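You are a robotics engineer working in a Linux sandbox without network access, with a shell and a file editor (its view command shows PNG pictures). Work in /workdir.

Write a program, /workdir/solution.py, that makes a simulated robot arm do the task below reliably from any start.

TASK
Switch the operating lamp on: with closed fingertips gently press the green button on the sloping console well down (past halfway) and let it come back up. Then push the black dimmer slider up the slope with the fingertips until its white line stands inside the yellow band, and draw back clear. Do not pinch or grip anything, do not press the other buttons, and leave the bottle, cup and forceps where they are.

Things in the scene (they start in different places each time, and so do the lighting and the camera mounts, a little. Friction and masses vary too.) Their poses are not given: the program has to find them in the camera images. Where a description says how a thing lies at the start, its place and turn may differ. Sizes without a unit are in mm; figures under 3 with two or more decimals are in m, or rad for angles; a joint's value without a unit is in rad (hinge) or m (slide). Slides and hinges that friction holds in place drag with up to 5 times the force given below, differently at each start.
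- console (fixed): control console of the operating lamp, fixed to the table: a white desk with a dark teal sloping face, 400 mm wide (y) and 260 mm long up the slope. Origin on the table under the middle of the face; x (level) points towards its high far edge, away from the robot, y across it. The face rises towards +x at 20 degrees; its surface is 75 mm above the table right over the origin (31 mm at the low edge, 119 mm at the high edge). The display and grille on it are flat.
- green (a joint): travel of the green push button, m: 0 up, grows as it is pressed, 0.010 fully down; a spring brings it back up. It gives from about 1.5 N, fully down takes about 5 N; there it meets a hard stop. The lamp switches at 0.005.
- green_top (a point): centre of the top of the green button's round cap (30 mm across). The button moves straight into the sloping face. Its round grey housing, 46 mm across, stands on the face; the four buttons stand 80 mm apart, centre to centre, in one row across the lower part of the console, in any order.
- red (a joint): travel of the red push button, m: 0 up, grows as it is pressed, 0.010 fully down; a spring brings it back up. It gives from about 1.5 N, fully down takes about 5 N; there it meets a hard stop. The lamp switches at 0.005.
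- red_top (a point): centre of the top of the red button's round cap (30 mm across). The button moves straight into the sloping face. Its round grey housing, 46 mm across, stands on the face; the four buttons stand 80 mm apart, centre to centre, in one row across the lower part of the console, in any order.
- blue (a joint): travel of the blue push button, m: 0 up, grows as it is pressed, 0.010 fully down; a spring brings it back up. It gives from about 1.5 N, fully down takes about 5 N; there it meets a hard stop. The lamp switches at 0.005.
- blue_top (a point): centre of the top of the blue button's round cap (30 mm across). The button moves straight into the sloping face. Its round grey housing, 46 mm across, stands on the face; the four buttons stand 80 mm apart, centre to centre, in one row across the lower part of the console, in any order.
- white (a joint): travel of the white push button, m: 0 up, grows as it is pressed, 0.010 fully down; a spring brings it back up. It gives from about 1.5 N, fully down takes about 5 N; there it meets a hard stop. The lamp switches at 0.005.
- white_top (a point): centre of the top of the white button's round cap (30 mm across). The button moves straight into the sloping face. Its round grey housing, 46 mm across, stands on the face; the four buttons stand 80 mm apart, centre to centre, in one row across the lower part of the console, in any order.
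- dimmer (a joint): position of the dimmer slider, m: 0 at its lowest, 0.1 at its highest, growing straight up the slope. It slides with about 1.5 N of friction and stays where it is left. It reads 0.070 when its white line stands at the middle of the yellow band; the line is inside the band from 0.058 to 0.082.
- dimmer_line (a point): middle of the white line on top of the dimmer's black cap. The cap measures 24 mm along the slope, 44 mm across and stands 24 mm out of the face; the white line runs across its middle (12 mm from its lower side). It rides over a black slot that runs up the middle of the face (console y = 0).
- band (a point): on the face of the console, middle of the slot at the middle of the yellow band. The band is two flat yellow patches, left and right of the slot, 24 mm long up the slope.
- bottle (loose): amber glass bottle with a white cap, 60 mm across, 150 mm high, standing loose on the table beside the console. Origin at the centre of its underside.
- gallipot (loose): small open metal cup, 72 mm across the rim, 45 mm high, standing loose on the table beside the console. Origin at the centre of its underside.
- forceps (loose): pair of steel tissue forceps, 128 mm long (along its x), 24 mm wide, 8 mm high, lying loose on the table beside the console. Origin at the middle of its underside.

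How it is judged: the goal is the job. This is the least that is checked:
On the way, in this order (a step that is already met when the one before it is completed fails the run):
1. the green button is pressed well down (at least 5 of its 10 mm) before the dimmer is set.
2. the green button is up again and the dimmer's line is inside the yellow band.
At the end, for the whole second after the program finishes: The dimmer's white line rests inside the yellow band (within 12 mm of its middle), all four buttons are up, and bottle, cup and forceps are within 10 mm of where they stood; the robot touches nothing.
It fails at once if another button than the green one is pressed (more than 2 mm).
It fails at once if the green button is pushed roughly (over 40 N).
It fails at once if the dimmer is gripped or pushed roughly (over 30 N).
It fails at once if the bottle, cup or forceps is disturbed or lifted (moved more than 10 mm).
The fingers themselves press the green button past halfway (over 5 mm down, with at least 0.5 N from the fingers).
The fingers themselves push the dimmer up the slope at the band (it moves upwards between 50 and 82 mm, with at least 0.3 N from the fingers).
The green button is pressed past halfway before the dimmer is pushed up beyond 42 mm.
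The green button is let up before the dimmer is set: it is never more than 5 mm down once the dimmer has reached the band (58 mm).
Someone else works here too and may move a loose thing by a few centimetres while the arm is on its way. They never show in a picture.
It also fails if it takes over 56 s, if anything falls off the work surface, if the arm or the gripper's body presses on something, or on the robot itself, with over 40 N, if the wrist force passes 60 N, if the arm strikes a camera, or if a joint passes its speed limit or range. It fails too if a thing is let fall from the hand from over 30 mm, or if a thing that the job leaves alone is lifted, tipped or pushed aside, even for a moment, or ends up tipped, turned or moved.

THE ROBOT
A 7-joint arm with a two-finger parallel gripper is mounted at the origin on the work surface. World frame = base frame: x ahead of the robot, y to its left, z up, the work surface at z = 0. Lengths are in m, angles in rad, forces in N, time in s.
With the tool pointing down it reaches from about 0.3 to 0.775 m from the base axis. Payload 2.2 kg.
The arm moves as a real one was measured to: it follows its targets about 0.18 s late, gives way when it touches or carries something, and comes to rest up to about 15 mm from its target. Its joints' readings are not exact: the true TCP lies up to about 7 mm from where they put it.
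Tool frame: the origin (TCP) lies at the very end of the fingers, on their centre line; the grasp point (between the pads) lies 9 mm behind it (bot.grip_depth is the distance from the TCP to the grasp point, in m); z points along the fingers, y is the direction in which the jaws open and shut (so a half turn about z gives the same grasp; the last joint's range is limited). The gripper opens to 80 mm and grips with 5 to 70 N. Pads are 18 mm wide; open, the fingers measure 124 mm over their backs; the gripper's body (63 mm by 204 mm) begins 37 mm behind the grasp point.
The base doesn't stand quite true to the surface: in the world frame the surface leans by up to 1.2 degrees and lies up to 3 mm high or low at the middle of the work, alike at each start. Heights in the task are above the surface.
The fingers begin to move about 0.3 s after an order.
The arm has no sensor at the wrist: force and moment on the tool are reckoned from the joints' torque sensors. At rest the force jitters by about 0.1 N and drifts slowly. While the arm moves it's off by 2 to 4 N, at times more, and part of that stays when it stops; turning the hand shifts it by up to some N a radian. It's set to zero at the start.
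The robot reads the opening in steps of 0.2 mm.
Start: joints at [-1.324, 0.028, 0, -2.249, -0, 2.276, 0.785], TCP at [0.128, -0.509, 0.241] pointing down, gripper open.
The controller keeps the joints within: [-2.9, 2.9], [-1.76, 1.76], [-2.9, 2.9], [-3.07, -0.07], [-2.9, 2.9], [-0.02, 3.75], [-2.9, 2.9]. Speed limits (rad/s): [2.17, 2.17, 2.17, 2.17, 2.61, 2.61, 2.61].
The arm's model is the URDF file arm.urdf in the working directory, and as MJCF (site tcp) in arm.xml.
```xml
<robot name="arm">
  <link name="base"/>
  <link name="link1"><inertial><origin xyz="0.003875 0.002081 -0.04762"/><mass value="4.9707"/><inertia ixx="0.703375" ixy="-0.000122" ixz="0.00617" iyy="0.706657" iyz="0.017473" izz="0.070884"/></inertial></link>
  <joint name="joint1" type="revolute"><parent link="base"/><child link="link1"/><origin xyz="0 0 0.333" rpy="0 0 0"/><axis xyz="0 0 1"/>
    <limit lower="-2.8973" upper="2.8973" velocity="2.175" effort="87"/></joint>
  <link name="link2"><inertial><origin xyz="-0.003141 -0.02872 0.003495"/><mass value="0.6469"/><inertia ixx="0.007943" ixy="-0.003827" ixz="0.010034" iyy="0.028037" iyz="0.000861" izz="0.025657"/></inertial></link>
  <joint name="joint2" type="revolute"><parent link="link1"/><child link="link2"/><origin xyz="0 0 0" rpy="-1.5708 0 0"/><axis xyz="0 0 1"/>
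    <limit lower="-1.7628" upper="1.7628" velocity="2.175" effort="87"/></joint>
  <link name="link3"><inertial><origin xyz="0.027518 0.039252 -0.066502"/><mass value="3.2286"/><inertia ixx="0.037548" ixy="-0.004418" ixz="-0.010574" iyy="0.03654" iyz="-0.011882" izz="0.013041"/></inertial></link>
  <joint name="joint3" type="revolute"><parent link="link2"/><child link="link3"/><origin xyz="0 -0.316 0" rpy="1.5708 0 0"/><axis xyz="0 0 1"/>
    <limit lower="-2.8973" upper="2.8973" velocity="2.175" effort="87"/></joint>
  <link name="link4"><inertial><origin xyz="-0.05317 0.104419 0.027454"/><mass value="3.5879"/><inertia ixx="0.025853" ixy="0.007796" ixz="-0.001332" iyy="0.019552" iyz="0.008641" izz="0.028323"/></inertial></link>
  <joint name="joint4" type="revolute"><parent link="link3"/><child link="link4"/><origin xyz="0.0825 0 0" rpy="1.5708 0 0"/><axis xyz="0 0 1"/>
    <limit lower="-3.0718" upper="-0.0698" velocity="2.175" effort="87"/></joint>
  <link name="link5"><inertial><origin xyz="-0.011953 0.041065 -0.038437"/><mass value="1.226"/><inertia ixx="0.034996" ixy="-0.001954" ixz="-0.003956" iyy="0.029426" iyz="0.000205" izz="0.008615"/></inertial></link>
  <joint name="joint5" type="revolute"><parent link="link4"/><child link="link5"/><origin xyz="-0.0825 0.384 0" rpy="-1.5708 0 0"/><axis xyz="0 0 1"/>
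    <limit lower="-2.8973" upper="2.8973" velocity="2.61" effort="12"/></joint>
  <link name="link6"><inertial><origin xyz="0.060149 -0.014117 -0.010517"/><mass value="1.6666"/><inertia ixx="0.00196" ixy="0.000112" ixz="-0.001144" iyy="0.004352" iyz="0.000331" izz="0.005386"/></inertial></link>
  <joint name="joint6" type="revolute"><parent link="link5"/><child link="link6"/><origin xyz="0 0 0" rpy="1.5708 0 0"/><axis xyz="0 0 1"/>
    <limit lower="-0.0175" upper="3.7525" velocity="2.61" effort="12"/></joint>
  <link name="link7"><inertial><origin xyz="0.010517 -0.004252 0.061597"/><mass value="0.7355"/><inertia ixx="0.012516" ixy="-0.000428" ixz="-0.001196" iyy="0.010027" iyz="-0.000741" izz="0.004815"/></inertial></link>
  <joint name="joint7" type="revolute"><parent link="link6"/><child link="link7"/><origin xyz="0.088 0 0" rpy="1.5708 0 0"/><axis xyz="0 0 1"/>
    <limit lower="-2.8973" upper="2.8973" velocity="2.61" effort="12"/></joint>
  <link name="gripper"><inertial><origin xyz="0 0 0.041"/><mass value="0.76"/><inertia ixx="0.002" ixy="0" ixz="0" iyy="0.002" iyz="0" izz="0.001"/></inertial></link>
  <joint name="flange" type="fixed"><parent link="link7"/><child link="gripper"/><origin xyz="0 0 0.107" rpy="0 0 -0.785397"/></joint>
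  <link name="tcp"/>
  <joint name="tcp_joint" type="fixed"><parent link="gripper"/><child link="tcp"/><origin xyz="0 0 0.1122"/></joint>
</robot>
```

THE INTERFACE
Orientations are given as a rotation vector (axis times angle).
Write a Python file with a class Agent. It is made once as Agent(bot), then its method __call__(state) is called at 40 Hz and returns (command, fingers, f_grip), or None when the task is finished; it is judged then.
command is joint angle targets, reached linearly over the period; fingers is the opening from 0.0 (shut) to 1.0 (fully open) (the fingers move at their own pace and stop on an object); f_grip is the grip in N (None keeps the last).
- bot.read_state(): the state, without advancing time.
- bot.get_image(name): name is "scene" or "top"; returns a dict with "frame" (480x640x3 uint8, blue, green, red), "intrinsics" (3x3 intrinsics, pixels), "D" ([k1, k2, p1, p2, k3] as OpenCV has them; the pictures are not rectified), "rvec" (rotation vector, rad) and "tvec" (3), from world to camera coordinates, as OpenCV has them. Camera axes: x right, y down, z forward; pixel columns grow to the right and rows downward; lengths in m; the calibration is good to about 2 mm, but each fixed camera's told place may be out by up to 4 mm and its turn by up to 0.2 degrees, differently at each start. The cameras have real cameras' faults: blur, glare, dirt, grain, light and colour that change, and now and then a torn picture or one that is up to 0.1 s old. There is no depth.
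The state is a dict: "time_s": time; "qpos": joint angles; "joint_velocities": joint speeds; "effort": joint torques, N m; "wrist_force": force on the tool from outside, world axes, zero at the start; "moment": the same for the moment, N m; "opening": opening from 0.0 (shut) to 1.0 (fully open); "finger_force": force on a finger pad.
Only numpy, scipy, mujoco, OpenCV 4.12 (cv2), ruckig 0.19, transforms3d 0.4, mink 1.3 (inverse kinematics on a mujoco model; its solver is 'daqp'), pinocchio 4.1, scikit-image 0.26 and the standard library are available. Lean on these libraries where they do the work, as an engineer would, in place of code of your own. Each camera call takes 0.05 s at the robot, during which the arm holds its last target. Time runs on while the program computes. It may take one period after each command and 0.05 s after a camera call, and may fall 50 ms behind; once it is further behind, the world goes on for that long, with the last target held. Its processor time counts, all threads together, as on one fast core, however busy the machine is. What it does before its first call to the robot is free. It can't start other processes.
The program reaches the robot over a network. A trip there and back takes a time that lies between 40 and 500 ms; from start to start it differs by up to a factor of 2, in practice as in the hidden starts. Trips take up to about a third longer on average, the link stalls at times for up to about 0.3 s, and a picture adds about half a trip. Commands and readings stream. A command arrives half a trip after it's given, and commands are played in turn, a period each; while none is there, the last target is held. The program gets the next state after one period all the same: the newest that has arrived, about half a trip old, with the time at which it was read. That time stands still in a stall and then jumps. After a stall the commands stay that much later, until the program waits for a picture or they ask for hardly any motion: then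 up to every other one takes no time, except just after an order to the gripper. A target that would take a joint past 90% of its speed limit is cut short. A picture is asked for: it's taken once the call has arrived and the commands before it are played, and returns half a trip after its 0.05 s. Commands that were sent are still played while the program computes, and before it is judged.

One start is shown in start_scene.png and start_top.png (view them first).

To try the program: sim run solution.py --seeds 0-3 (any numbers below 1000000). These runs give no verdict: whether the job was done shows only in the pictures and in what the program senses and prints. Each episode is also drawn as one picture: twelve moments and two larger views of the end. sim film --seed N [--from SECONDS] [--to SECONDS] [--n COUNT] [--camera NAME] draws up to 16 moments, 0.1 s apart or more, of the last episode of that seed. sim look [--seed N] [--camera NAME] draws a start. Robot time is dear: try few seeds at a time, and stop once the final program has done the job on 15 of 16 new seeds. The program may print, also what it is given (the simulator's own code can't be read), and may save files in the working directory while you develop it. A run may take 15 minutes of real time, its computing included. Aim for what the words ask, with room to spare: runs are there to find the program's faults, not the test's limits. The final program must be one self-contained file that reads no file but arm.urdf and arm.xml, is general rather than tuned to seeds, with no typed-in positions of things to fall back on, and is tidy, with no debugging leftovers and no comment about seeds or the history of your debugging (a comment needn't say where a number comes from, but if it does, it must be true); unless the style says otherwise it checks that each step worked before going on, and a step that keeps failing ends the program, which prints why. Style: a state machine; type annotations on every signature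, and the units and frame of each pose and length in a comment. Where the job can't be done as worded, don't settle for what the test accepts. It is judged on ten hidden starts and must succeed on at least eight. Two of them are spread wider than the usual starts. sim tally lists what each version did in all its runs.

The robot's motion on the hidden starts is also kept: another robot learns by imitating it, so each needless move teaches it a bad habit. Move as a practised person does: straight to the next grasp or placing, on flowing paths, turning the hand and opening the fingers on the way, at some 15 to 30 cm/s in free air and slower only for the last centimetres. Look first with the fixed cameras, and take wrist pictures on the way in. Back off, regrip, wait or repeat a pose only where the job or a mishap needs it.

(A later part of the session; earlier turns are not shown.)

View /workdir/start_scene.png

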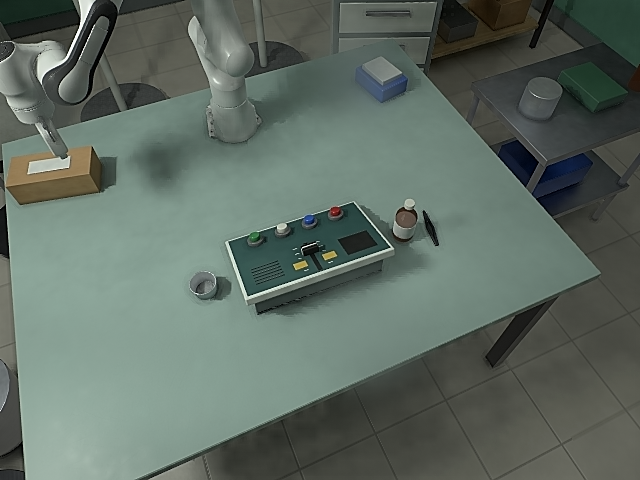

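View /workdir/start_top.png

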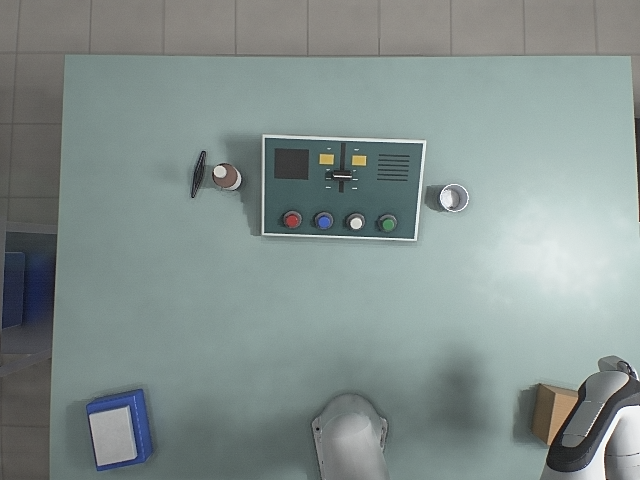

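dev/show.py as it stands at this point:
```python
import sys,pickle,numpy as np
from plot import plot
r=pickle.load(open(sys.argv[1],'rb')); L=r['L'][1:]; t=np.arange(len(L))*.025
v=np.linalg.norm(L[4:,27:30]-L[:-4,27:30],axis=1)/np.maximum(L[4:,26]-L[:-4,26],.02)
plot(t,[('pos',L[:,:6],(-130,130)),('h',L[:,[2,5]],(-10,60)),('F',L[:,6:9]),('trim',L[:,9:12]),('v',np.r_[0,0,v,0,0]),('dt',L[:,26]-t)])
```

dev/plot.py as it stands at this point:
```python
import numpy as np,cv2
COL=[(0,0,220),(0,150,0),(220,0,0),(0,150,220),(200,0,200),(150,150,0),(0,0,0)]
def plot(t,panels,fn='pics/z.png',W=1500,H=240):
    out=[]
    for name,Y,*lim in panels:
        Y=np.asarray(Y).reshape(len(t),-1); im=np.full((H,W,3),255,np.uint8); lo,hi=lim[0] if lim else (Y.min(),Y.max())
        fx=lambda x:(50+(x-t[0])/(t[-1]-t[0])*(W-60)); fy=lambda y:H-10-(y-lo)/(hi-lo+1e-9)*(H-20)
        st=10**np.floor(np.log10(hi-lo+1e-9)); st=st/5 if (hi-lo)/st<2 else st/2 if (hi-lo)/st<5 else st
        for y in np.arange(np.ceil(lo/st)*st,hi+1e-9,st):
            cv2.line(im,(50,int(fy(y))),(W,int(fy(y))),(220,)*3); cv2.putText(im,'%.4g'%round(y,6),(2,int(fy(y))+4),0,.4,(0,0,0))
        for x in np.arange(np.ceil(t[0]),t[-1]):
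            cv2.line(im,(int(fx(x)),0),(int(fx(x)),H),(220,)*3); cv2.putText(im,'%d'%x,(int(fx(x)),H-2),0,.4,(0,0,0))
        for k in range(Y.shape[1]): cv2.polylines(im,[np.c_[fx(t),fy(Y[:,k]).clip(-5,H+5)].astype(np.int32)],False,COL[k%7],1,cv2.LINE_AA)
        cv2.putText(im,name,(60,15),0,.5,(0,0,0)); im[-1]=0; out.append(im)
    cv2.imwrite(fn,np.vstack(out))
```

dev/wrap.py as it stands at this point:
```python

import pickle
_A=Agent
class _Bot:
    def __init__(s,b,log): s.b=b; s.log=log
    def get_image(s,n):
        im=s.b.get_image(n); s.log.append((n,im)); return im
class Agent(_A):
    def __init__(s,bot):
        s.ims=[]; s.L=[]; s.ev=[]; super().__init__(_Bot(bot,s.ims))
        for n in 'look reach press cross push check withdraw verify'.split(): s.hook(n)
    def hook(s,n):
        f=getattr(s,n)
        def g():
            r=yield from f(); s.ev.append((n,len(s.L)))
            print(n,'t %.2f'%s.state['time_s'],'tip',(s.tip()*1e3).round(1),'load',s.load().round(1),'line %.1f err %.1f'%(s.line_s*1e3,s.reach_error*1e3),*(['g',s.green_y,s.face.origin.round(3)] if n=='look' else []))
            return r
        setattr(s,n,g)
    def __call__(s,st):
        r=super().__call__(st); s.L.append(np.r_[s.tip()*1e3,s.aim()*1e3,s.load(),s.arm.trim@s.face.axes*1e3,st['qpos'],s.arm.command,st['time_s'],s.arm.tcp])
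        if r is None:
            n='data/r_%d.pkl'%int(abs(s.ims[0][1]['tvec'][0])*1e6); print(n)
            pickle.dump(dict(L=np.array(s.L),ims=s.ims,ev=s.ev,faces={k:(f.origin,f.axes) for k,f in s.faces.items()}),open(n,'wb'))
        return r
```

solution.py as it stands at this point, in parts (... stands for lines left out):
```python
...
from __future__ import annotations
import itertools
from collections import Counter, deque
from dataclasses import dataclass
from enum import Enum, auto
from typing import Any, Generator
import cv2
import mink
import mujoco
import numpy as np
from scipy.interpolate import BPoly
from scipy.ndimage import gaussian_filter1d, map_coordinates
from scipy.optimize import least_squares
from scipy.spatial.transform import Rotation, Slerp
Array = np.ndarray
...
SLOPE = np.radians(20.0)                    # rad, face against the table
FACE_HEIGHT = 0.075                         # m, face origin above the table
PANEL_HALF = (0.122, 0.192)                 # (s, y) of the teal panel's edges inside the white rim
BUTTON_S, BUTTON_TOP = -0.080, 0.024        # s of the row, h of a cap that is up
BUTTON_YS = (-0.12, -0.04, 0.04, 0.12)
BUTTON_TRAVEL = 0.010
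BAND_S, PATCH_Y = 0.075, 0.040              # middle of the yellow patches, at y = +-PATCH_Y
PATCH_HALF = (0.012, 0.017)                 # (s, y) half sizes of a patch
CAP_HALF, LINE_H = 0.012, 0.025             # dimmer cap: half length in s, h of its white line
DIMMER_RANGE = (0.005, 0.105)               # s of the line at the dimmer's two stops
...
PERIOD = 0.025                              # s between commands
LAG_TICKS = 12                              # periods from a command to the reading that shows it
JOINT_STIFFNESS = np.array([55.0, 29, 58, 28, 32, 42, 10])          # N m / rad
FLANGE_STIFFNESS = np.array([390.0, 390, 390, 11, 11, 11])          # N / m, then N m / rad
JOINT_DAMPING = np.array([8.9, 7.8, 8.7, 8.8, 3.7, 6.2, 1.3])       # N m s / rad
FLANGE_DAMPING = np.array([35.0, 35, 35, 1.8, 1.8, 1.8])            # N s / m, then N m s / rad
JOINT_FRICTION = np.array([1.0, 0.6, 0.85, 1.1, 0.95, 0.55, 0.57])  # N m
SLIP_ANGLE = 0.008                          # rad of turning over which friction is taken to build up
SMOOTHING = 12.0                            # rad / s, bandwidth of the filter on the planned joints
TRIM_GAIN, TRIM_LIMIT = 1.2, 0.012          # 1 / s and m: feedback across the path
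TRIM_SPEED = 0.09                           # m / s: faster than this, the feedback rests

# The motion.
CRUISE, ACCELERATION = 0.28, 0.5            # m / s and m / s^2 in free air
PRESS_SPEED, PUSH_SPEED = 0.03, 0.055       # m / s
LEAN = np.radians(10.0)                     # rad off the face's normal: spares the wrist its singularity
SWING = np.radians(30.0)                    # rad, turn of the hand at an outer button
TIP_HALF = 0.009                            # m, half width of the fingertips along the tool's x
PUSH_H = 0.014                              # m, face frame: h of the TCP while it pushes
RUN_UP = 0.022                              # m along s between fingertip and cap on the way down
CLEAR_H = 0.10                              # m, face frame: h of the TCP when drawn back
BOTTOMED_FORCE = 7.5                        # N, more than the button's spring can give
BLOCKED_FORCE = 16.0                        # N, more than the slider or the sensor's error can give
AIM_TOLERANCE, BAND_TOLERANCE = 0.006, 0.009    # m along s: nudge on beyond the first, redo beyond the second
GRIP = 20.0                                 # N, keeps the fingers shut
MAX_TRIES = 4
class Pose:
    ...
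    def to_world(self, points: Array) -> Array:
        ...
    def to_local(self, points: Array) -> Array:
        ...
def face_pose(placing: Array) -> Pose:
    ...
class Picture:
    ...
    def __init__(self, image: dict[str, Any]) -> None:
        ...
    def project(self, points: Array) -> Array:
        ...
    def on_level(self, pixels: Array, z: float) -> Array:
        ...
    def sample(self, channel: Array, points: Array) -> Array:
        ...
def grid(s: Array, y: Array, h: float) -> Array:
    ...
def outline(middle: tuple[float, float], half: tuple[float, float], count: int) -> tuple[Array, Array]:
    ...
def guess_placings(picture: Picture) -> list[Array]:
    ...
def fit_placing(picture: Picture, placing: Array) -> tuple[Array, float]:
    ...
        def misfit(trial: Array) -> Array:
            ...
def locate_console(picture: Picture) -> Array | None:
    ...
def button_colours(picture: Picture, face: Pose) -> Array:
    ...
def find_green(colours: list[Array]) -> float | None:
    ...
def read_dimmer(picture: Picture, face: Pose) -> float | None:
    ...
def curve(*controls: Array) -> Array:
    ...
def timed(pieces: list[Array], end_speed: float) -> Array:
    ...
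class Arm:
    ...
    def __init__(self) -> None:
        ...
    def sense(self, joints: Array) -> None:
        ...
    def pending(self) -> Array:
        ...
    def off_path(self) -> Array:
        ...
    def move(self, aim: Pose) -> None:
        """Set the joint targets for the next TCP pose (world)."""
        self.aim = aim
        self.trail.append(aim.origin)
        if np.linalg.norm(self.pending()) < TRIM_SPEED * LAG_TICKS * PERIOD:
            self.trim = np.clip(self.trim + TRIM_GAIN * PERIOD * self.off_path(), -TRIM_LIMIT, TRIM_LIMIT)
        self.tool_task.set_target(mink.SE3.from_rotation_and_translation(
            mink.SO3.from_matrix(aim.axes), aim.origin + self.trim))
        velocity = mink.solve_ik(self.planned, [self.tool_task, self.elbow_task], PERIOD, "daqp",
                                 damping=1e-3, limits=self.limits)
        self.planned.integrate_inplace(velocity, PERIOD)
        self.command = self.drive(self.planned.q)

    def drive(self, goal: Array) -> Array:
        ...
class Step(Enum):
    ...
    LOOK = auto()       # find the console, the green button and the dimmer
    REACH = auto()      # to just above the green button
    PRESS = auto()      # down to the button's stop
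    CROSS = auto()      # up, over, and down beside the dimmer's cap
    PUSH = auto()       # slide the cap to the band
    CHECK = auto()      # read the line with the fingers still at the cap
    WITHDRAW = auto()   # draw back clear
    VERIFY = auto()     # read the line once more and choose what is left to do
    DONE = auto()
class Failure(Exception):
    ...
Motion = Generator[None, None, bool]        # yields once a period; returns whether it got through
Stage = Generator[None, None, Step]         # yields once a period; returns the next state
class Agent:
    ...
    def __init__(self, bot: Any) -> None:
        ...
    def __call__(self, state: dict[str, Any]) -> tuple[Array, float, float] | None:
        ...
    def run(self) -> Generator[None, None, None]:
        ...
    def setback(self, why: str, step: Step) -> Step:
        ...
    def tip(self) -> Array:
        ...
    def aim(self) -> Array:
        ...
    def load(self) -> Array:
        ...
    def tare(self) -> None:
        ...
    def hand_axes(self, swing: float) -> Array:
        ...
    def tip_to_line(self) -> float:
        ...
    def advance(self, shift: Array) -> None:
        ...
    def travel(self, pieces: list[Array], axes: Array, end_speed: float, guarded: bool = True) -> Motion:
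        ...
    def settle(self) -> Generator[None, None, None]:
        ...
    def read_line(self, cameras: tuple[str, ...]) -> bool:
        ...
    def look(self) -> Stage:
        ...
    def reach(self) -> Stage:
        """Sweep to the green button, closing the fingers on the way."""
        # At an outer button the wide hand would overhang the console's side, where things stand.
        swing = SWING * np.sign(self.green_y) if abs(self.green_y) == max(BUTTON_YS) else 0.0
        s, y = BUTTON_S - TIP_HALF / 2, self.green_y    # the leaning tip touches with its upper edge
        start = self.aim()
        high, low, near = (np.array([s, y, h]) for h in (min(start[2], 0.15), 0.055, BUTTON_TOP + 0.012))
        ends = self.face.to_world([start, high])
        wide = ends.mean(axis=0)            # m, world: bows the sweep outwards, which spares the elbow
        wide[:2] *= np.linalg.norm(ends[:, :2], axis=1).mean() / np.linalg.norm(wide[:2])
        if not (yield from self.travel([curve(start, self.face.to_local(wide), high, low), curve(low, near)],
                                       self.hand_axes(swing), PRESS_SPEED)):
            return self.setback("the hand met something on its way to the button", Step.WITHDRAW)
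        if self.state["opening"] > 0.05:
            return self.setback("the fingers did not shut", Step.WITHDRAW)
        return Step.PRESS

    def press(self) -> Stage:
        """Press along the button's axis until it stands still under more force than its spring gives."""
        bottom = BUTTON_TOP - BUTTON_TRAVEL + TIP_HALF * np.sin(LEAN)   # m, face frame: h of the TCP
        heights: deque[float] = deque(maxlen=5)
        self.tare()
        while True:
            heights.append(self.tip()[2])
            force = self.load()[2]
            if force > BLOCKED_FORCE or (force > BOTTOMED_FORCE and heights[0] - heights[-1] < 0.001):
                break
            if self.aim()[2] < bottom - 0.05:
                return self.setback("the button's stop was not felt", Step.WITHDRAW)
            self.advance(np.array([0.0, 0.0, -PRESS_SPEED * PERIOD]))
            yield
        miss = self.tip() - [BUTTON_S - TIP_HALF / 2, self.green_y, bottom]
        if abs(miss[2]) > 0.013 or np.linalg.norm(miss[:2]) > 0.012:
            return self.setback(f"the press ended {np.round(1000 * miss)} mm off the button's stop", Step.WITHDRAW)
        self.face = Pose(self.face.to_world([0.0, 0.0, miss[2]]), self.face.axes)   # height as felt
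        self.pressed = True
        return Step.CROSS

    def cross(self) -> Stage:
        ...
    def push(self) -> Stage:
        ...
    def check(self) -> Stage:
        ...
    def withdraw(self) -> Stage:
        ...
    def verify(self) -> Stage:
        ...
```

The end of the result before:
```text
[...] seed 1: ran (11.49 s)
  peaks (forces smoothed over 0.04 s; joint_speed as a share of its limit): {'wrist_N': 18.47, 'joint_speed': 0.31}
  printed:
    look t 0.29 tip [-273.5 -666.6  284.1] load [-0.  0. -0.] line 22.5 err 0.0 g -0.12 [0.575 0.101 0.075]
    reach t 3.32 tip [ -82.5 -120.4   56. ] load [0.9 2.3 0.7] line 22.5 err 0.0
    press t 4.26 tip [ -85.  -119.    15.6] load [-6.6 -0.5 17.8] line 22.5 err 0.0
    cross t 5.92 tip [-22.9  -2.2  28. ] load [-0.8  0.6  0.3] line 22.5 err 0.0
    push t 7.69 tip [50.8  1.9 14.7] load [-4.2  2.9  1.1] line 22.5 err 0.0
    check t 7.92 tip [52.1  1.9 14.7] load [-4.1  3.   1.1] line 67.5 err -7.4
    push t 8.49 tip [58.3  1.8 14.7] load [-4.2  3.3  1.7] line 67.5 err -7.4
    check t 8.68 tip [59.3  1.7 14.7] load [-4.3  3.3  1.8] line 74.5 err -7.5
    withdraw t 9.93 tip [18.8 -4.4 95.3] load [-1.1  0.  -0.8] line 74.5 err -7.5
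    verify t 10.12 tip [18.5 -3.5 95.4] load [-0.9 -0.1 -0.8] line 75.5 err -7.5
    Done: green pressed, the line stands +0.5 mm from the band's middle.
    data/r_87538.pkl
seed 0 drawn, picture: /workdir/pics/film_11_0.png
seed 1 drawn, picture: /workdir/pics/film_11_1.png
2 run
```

```bash
cd /workdir; python dev/show.py data/r_87538.pkl; cat > dev/crops.py <<'E'
import sys,pickle,numpy as np,cv2
sys.path.insert(0,'.'); import solution as S
rows=[]
for fn in sys.argv[1:]:
    r=pickle.load(open(fn,'rb')); row=[]
    for n,im in r['ims'][-2:]:
        p=S.Picture(im); f=S.Pose(*r['faces'][n]); uv=p.project(f.to_world(S.grid(np.arange(.15,-.11,-.0008),np.arange(.15,-.15,-.0008),S.LINE_H))).astype(np.float32)
        a=cv2.remap(im['frame'],uv[...,0],uv[...,1],cv2.INTER_CUBIC); d=S.read_dimmer(p,f)
        if d: y=int((.15-d)/.0008); a[y,:110]=(0,0,255); a[y,-110:]=(0,0,255)
        cv2.putText(a,fn[7:-4],(3,14),0,.5,(255,255,0)); row.append(a)
    rows.append(np.hstack(row))
if len(rows)%2: rows.append(rows[0]*0)
cv2.imwrite('pics/c.png',np.vstack([np.hstack(rows[i:i+2]) for i in range(0,len(rows),2)]))
E
python dev/crops.py data/r_*.pkl; sim film --seed 1 --from 3.5 --to 9.5 --n 16
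```

View /workdir/pics/z.png

View /workdir/pics/c.png

View /workdir/pics/film_11_1.png

```text
picture: /workdir/pics/part_0_1.png
```

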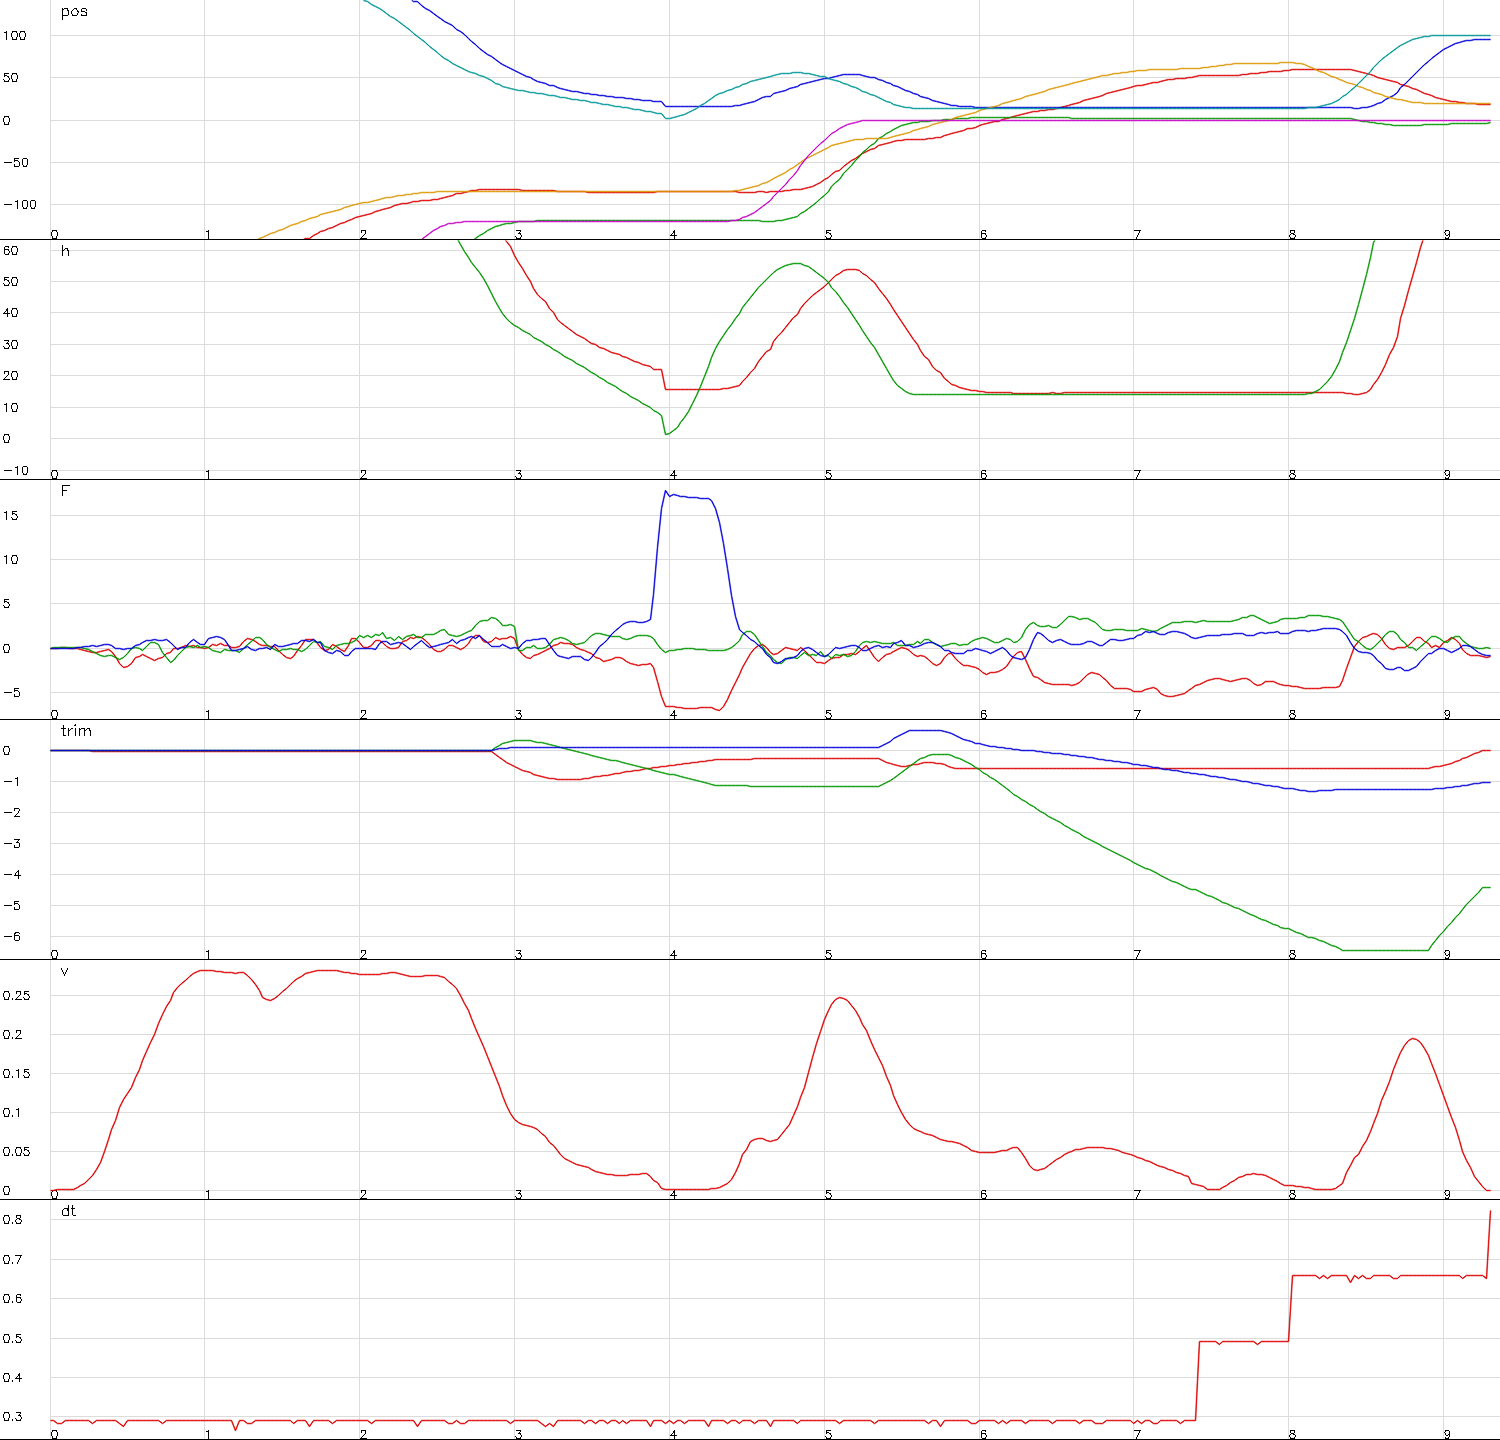

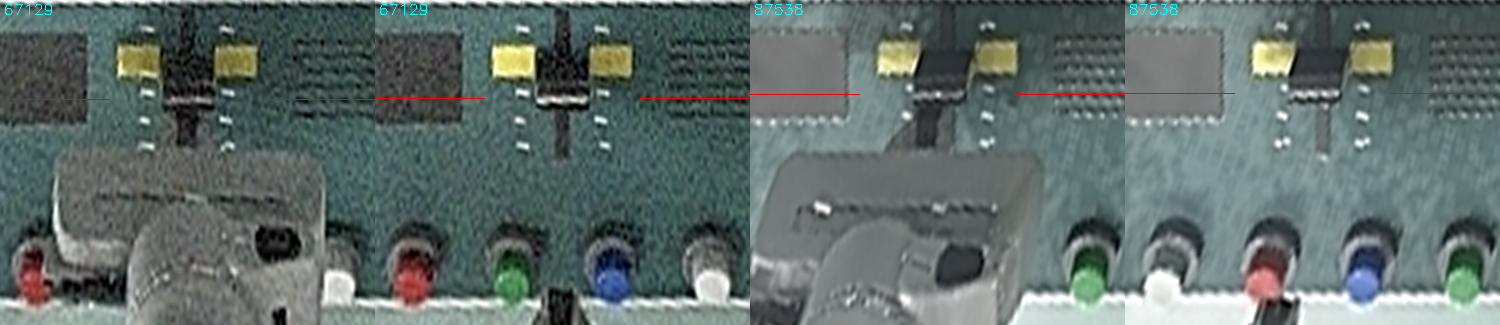

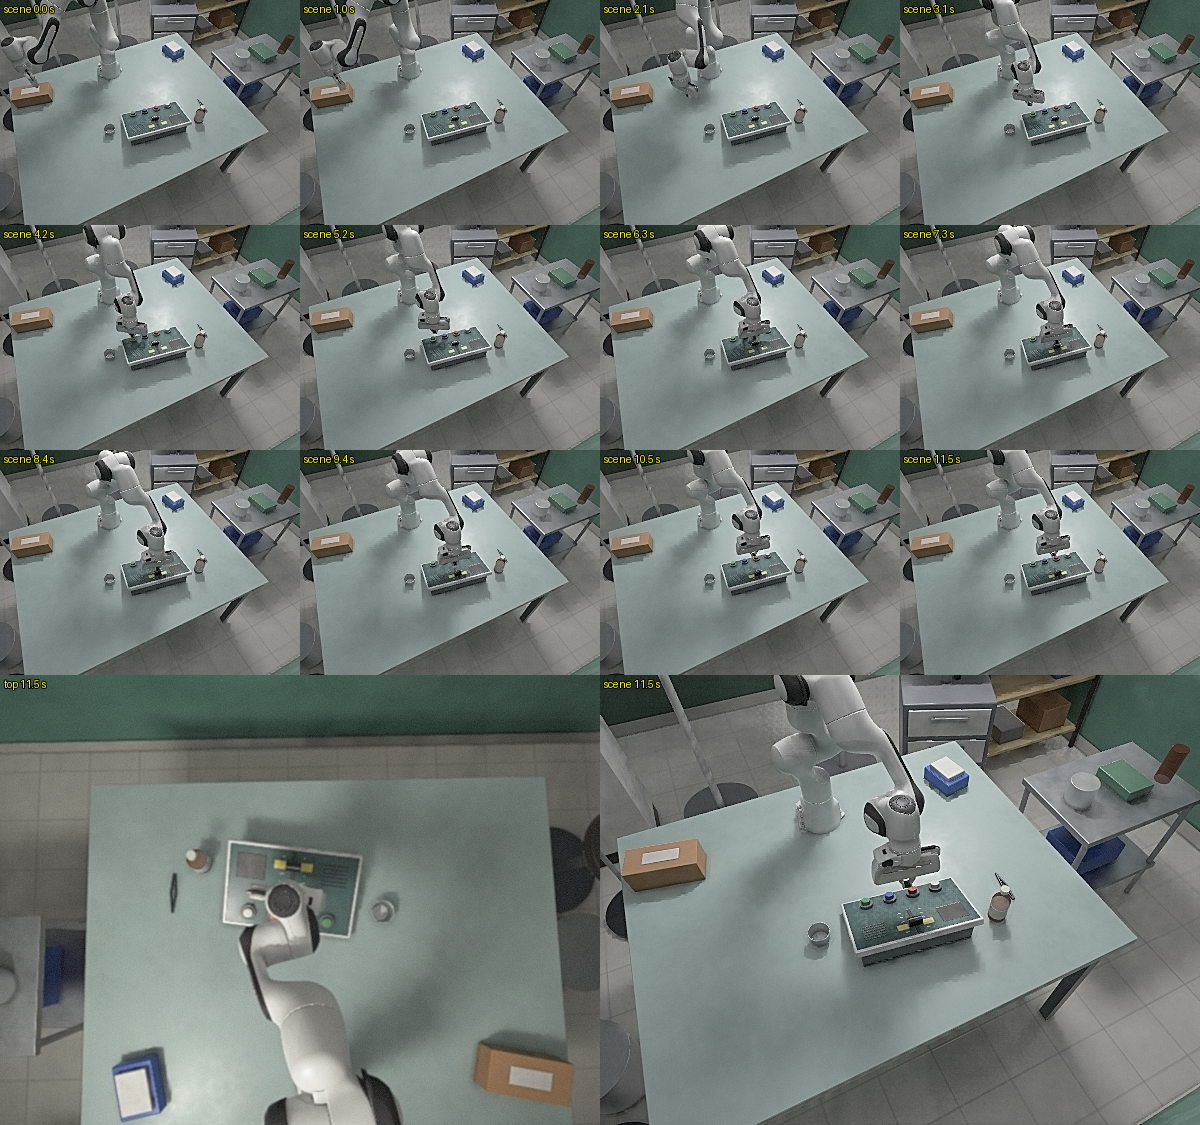

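```bash
cd /workdir; python - <<'E'
s=open('solution.py').read()
def rep(a,b):
    global s
    assert s.count(a)==1,a
    s=s.replace(a,b)
rep('''PRESS_SPEED, PUSH_SPEED = 0.03, 0.055       # m / s''','''TOUCH_SPEED, PRESS_SPEED = 0.04, 0.018      # m / s: down to the button's cap, then on to its stop
PUSH_SPEED = 0.055                          # m / s''')
rep('self.hand_axes(swing), PRESS_SPEED','self.hand_axes(swing), TOUCH_SPEED')
rep('''            self.advance(np.array([0.0, 0.0, -PRESS_SPEED * PERIOD]))''','''            speed = np.interp(self.aim()[2], [bottom, BUTTON_TOP], [PRESS_SPEED, TOUCH_SPEED])
            self.advance(np.array([0.0, 0.0, -speed * PERIOD]))''')
rep('''TRIM_GAIN, TRIM_LIMIT = 1.2, 0.012          # 1 / s and m: feedback across the path''','''TRIM_GAIN, TRIM_LEAK = 1.4, 0.6             # 1 / s: feedback across the path; it leaks, lest contact wind it up''')
rep('''self.trim = np.clip(self.trim + TRIM_GAIN * PERIOD * self.off_path(), -TRIM_LIMIT, TRIM_LIMIT)''','''self.trim += PERIOD * (TRIM_GAIN * np.clip(self.off_path(), -0.006, 0.006) - TRIM_LEAK * self.trim)''')
open('solution.py','w').write(s)
s=open('dev/wrap.py').read()
rep("r=yield from f();","o=s.face.origin; r=yield from f(); print('  hmiss %.1f'%((s.face.origin-o)@s.face.axes[:,2]*1e3)) if n=='press' else 0;")
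open('dev/wrap.py','w').write(s)
E
cat solution.py dev/wrap.py > dev/logged.py; sim run dev/logged.py --seeds 2-7 | grep -v -e withdraw -e 'cross t' -e drawn
```

```text
seed 2: ran (10.68 s)
  peaks (forces smoothed over 0.04 s; joint_speed as a share of its limit): {'wrist_N': 10.72, 'joint_speed': 0.3}
  printed:
    look t 0.44 tip [-321.6 -595.7  295.8] load [ 0.  -0.1 -0. ] line 36.5 err 0.0 g -0.04 [0.594 0.04  0.077]
    reach t 3.59 tip [-82.1 -40.9  58. ] load [ 0.9 -0.6  1.2] line 36.5 err 0.0
      hmiss 5.3
    press t 4.48 tip [-84.7 -38.7  15.6] load [-0.3  1.2  9.8] line 36.5 err 0.0
    push t 7.41 tip [51.   1.5 14.6] load [-5.3  2.5  1.1] line 36.5 err 0.0
    check t 7.78 tip [57.7  1.4 14.7] load [-5.   2.5  0.8] line 77.0 err -3.4
    verify t 9.28 tip [17.6 -0.1 96.1] load [ 1.3  0.2 -2.4] line 78.0 err -3.4
    Done: green pressed, the line stands +3.0 mm from the band's middle.
    data/r_55111.pkl
seed 3: ran (11.32 s)
  peaks (forces smoothed over 0.04 s; joint_speed as a share of its limit): {'wrist_N': 10.71, 'joint_speed': 0.29}
  printed:
    look t 0.39 tip [-353.4 -541.2  306.4] load [-0.   0.   0.1] line 15.5 err 0.0 g 0.04 [ 0.614 -0.011  0.076]
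    reach t 3.68 tip [-82.   38.8  58. ] load [-2.6 -1.5 -1. ] line 15.5 err 0.0
      hmiss 5.7
    press t 4.57 tip [-84.7  41.1  15.6] load [-2.4 -0.4  9.8] line 15.5 err 0.0
    push t 8.09 tip [51.  -1.9 14.5] load [-8.5 -1.9  2.7] line 15.5 err 0.0
    check t 8.38 tip [52.9 -1.9 14.5] load [-8.6 -2.1  2.5] line 71.5 err -4.2
    verify t 9.91 tip [13.1  1.4 96.5] load [ 0.5 -0.1 -0.8] line 71.5 err -4.2
    Done: green pressed, the line stands -3.5 mm from the band's middle.
    data/r_79480.pkl
seed 4: ran (11.03 s)
  peaks (forces smoothed over 0.04 s; joint_speed as a share of its limit): {'wrist_N': 12.67, 'joint_speed': 0.28}
  printed:
    look t 0.35 tip [-160.3 -675.4  239.1] load [0.1 0.  0. ] line 28.5 err 0.0 g -0.04 [ 0.632 -0.001  0.077]
    reach t 3.54 tip [-81.1 -41.9  61.7] load [ 2.7  1.9 -0.4] line 28.5 err 0.0
      hmiss 3.7
    press t 4.84 tip [-85.5 -38.8  15.6] load [-2.3 -3.1 11.6] line 28.5 err 0.0
    push t 7.88 tip [50.9 -1.6 14.6] load [-3.9  0.1 -0.1] line 28.5 err 0.0
    check t 8.17 tip [54.5 -1.6 14.6] load [-4.   0.4 -0. ] line 69.5 err -7.8
    verify t 9.64 tip [14.3  1.8 96. ] load [-0.1 -0.3 -0.1] line 70.0 err -7.8
    Done: green pressed, the line stands -5.0 mm from the band's middle.
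    data/r_76467.pkl
seed 5: ran (11.18 s)
  peaks (forces smoothed over 0.04 s; joint_speed as a share of its limit): {'wrist_N': 12.63, 'joint_speed': 0.32}
  printed:
    look t 0.51 tip [-299.9 -530.5  288.5] load [ 0.1  0.  -0. ] line 36.0 err 0.0 g 0.12 [ 0.551 -0.011  0.075]
    reach t 3.91 tip [-81.3 118.6  58.7] load [-0.6 -3.2  1.3] line 36.0 err 0.0
      hmiss 6.8
    press t 4.78 tip [-84.7 120.9  15.6] load [-1.4 -1.9 14.4] line 36.0 err 0.0
    push t 7.96 tip [50.8 -0.8 14.5] load [-5.3 -1.   0.8] line 36.0 err 0.0
    check t 8.21 tip [53.8 -0.8 14.5] load [-5.2 -0.7  0.9] line 70.5 err -6.1
    verify t 9.78 tip [13.5 -0.7 95.8] load [ 1.2 -0.4 -0.2] line 71.0 err -6.1
    Done: green pressed, the line stands -4.0 mm from the band's middle.
    data/r_74458.pkl
seed 6: ran (11.16 s)
  peaks (forces smoothed over 0.04 s; joint_speed as a share of its limit): {'wrist_N': 15.8, 'joint_speed': 0.33}
  printed:
    look t 0.32 tip [-320.3 -563.4  294.9] load [ 0. -0.  0.] line 12.0 err 0.0 g -0.04 [0.529 0.056 0.078]
    reach t 3.35 tip [-82.8 -51.3  78.2] load [-2.7 -1.4  1.1] line 12.0 err 0.0
      hmiss 3.7
    press t 4.49 tip [-85.  -37.3  15.6] load [-2.6  0.5 10.3] line 12.0 err 0.0
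    push t 7.89 tip [51.3 -0.7 14.6] load [-4.5  0.1  2.2] line 12.0 err 0.0
    check t 8.32 tip [61.1 -0.8 14.7] load [-4.7 -0.3  2.3] line 78.5 err -5.3
    verify t 9.78 tip [21.4  0.2 95.6] load [ 2.2 -0.7 -1. ] line 80.0 err -5.3
    Done: green pressed, the line stands +5.0 mm from the band's middle.
    data/r_55294.pkl
seed 7: ran (11.26 s)
  peaks (forces smoothed over 0.04 s; joint_speed as a share of its limit): {'wrist_N': 13.11, 'joint_speed': 0.33}
  printed:
    look t 0.40 tip [-351.7 -674.7  309.6] load [0.  0.1 0. ] line 27.5 err 0.0 g -0.12 [0.534 0.186 0.078]
    reach t 3.58 tip [ -82.  -125.9   68.7] load [-1.8  1.2  1.4] line 27.5 err 0.0
      hmiss 4.1
    press t 4.59 tip [ -85.3 -118.5   15.6] load [-1.7  1.2  9.8] line 27.5 err 0.0
    push t 7.94 tip [51.4  2.6 14.9] load [-6.1  2.6  2.2] line 27.5 err 0.0
    check t 8.31 tip [57.6  2.5 14.9] load [-6.3  2.3  1.7] line 74.0 err -6.4
    verify t 9.86 tip [17.3 -1.4 95.4] load [ 0.1  1.1 -0.2] line 75.0 err -6.4
    Done: green pressed, the line stands +0.0 mm from the band's middle.
    data/r_73229.pkl
6 run
```

```bash
cd /workdir; cat > dev/lag.py <<'E'
import sys,pickle,numpy as np
from plot import plot
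P=[];N=400
for fn in sys.argv[1:]:
    r=pickle.load(open(fn,'rb')); L=r['L']; t=np.arange(len(L))*.025
    lag=[0]+[i-(max(1,i-40)+np.linalg.norm(L[max(1,i-40):i+1,3:6]-L[i,:3],axis=1).argmin()) for i in range(1,len(L))]
    dt=(L[:,26]-t); dt=(dt-dt[2])*40
    v=np.r_[0,np.linalg.norm(np.diff(L[:,3:6],axis=0),axis=1)]*4
    Y=np.c_[lag,dt,v]; Y=np.vstack([Y,np.zeros((N,3))])[:N]; P.append((fn+str(r['ev']),Y,(-12,30)))
plot(np.arange(N)*.025,P,H=230)
E
python dev/lag.py data/r_{55294,55111,73229,76467,74458,67129}.pkl
```

View /workdir/pics/z.png

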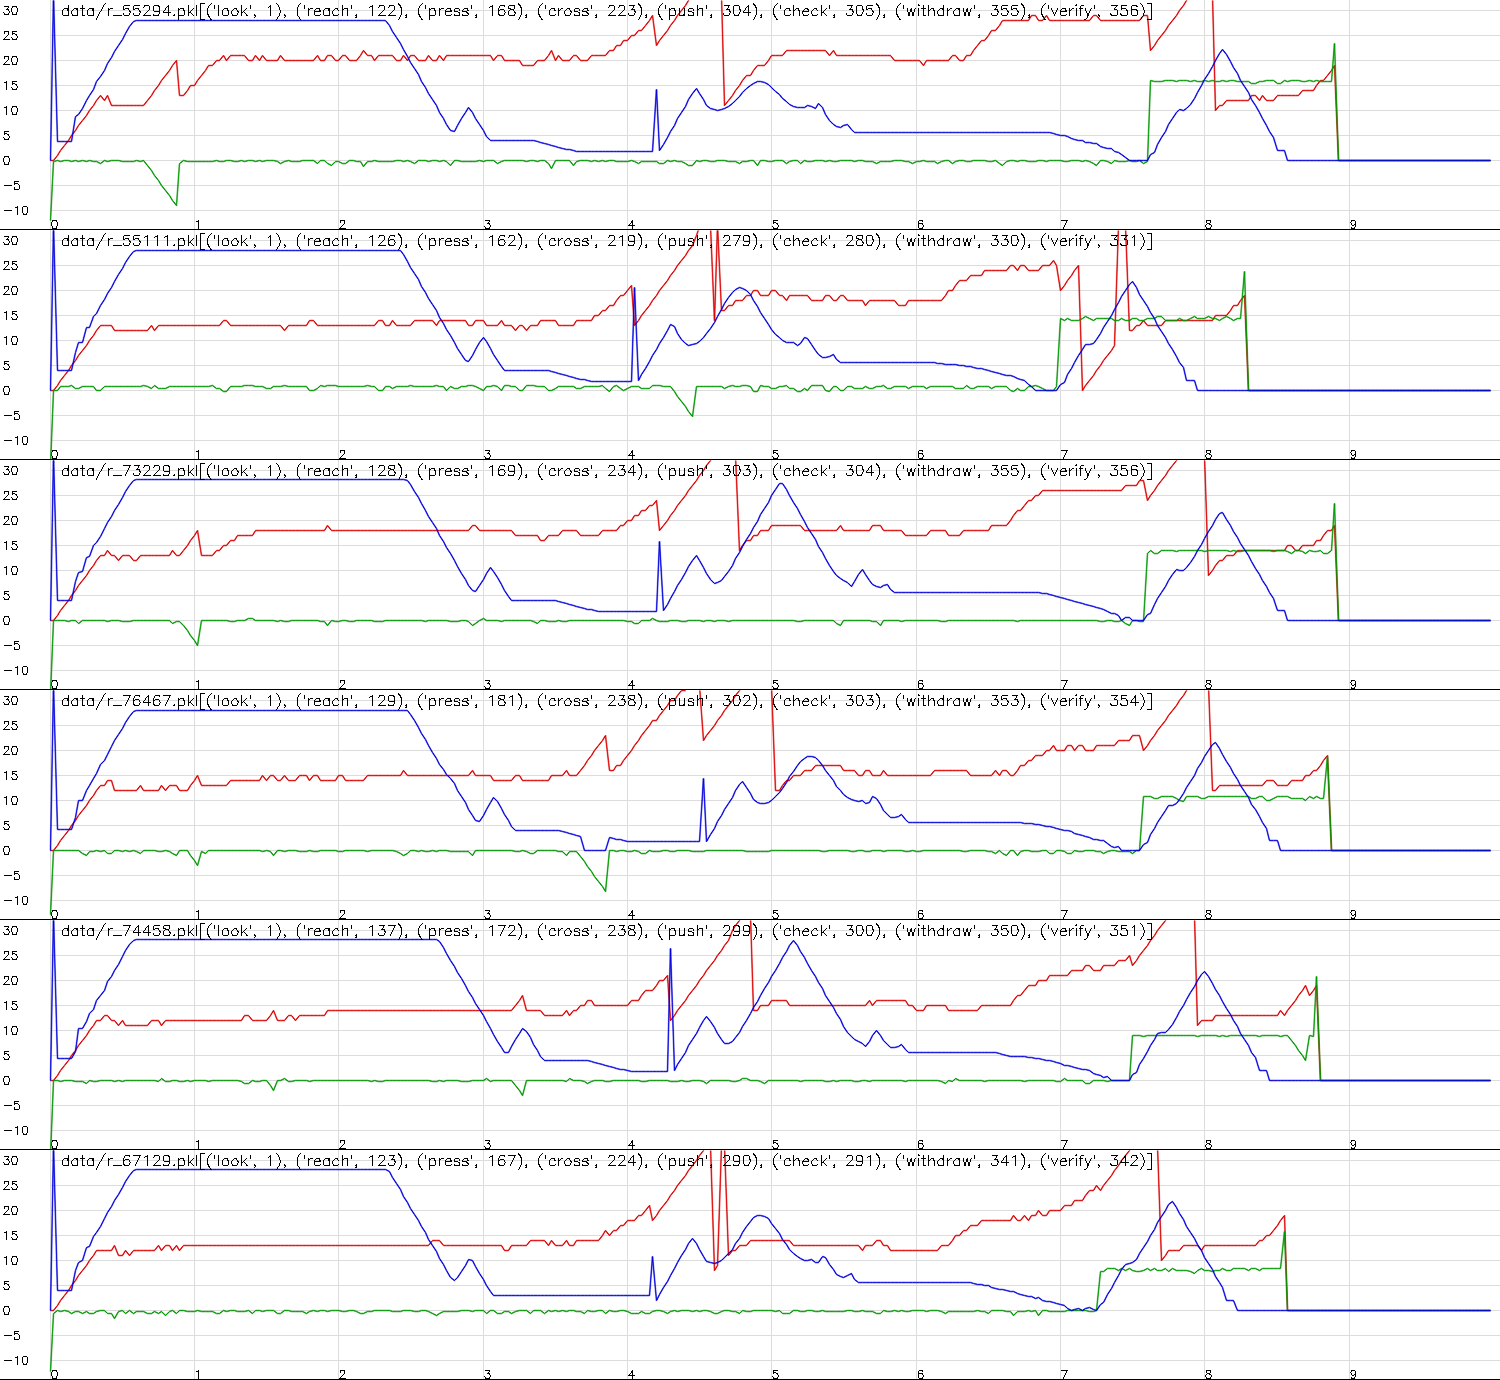

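```bash
cd /workdir; cat > dev/scan.py <<'E'
import sys,pickle,glob,numpy as np,cv2
sys.path.insert(0,'.'); import solution as S
out=[]
for fn in sorted(glob.glob('data/[gr]*.pkl')):
    r=pickle.load(open(fn,'rb')); ims=r['ims'] if isinstance(r,dict) else r; first={}
    for n,im in ims:
        g=cv2.GaussianBlur(im['frame'].astype(np.float32).mean(2),(0,0),1)
        if n in first:
            sh=[cv2.phaseCorrelate(first[n][a:a+60,380:].copy(),g[a:a+60,380:].copy())[0] for a in range(0,480,60)]
            m=np.abs(sh).max()
            if n=='scene' and m>1.: print(fn,n,np.round(sh,1).tolist()); out.append(np.hstack([f0,im['frame']]))
        else:
            first[n]=g
            if n=='scene': f0=im['frame']
print(len(out))
if out: cv2.imwrite('pics/z.png',np.vstack(out[:3]))
E
python dev/scan.py
```

```text
data/g03_67129.pkl scene [[0.0, 0.0], [0.0, 0.0], [-0.0, -0.0], [-0.0, 0.0], [0.1, 0.1], [8.5, 0.9], [-0.0, 0.0], [-10.8, -0.5]]
data/r_67129.pkl scene [[0.0, 0.0], [-0.0, 0.0], [-0.1, -0.0], [0.0, -0.0], [0.1, 0.0], [9.4, 0.3], [-0.0, -0.1], [-10.0, -0.2]]
data/r_67129.pkl scene [[0.0, 0.0], [-0.0, -0.0], [-0.0, 0.0], [-0.0, -0.1], [0.1, 0.1], [9.5, -0.4], [0.1, -0.0], [-0.1, 0.1]]
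3
```

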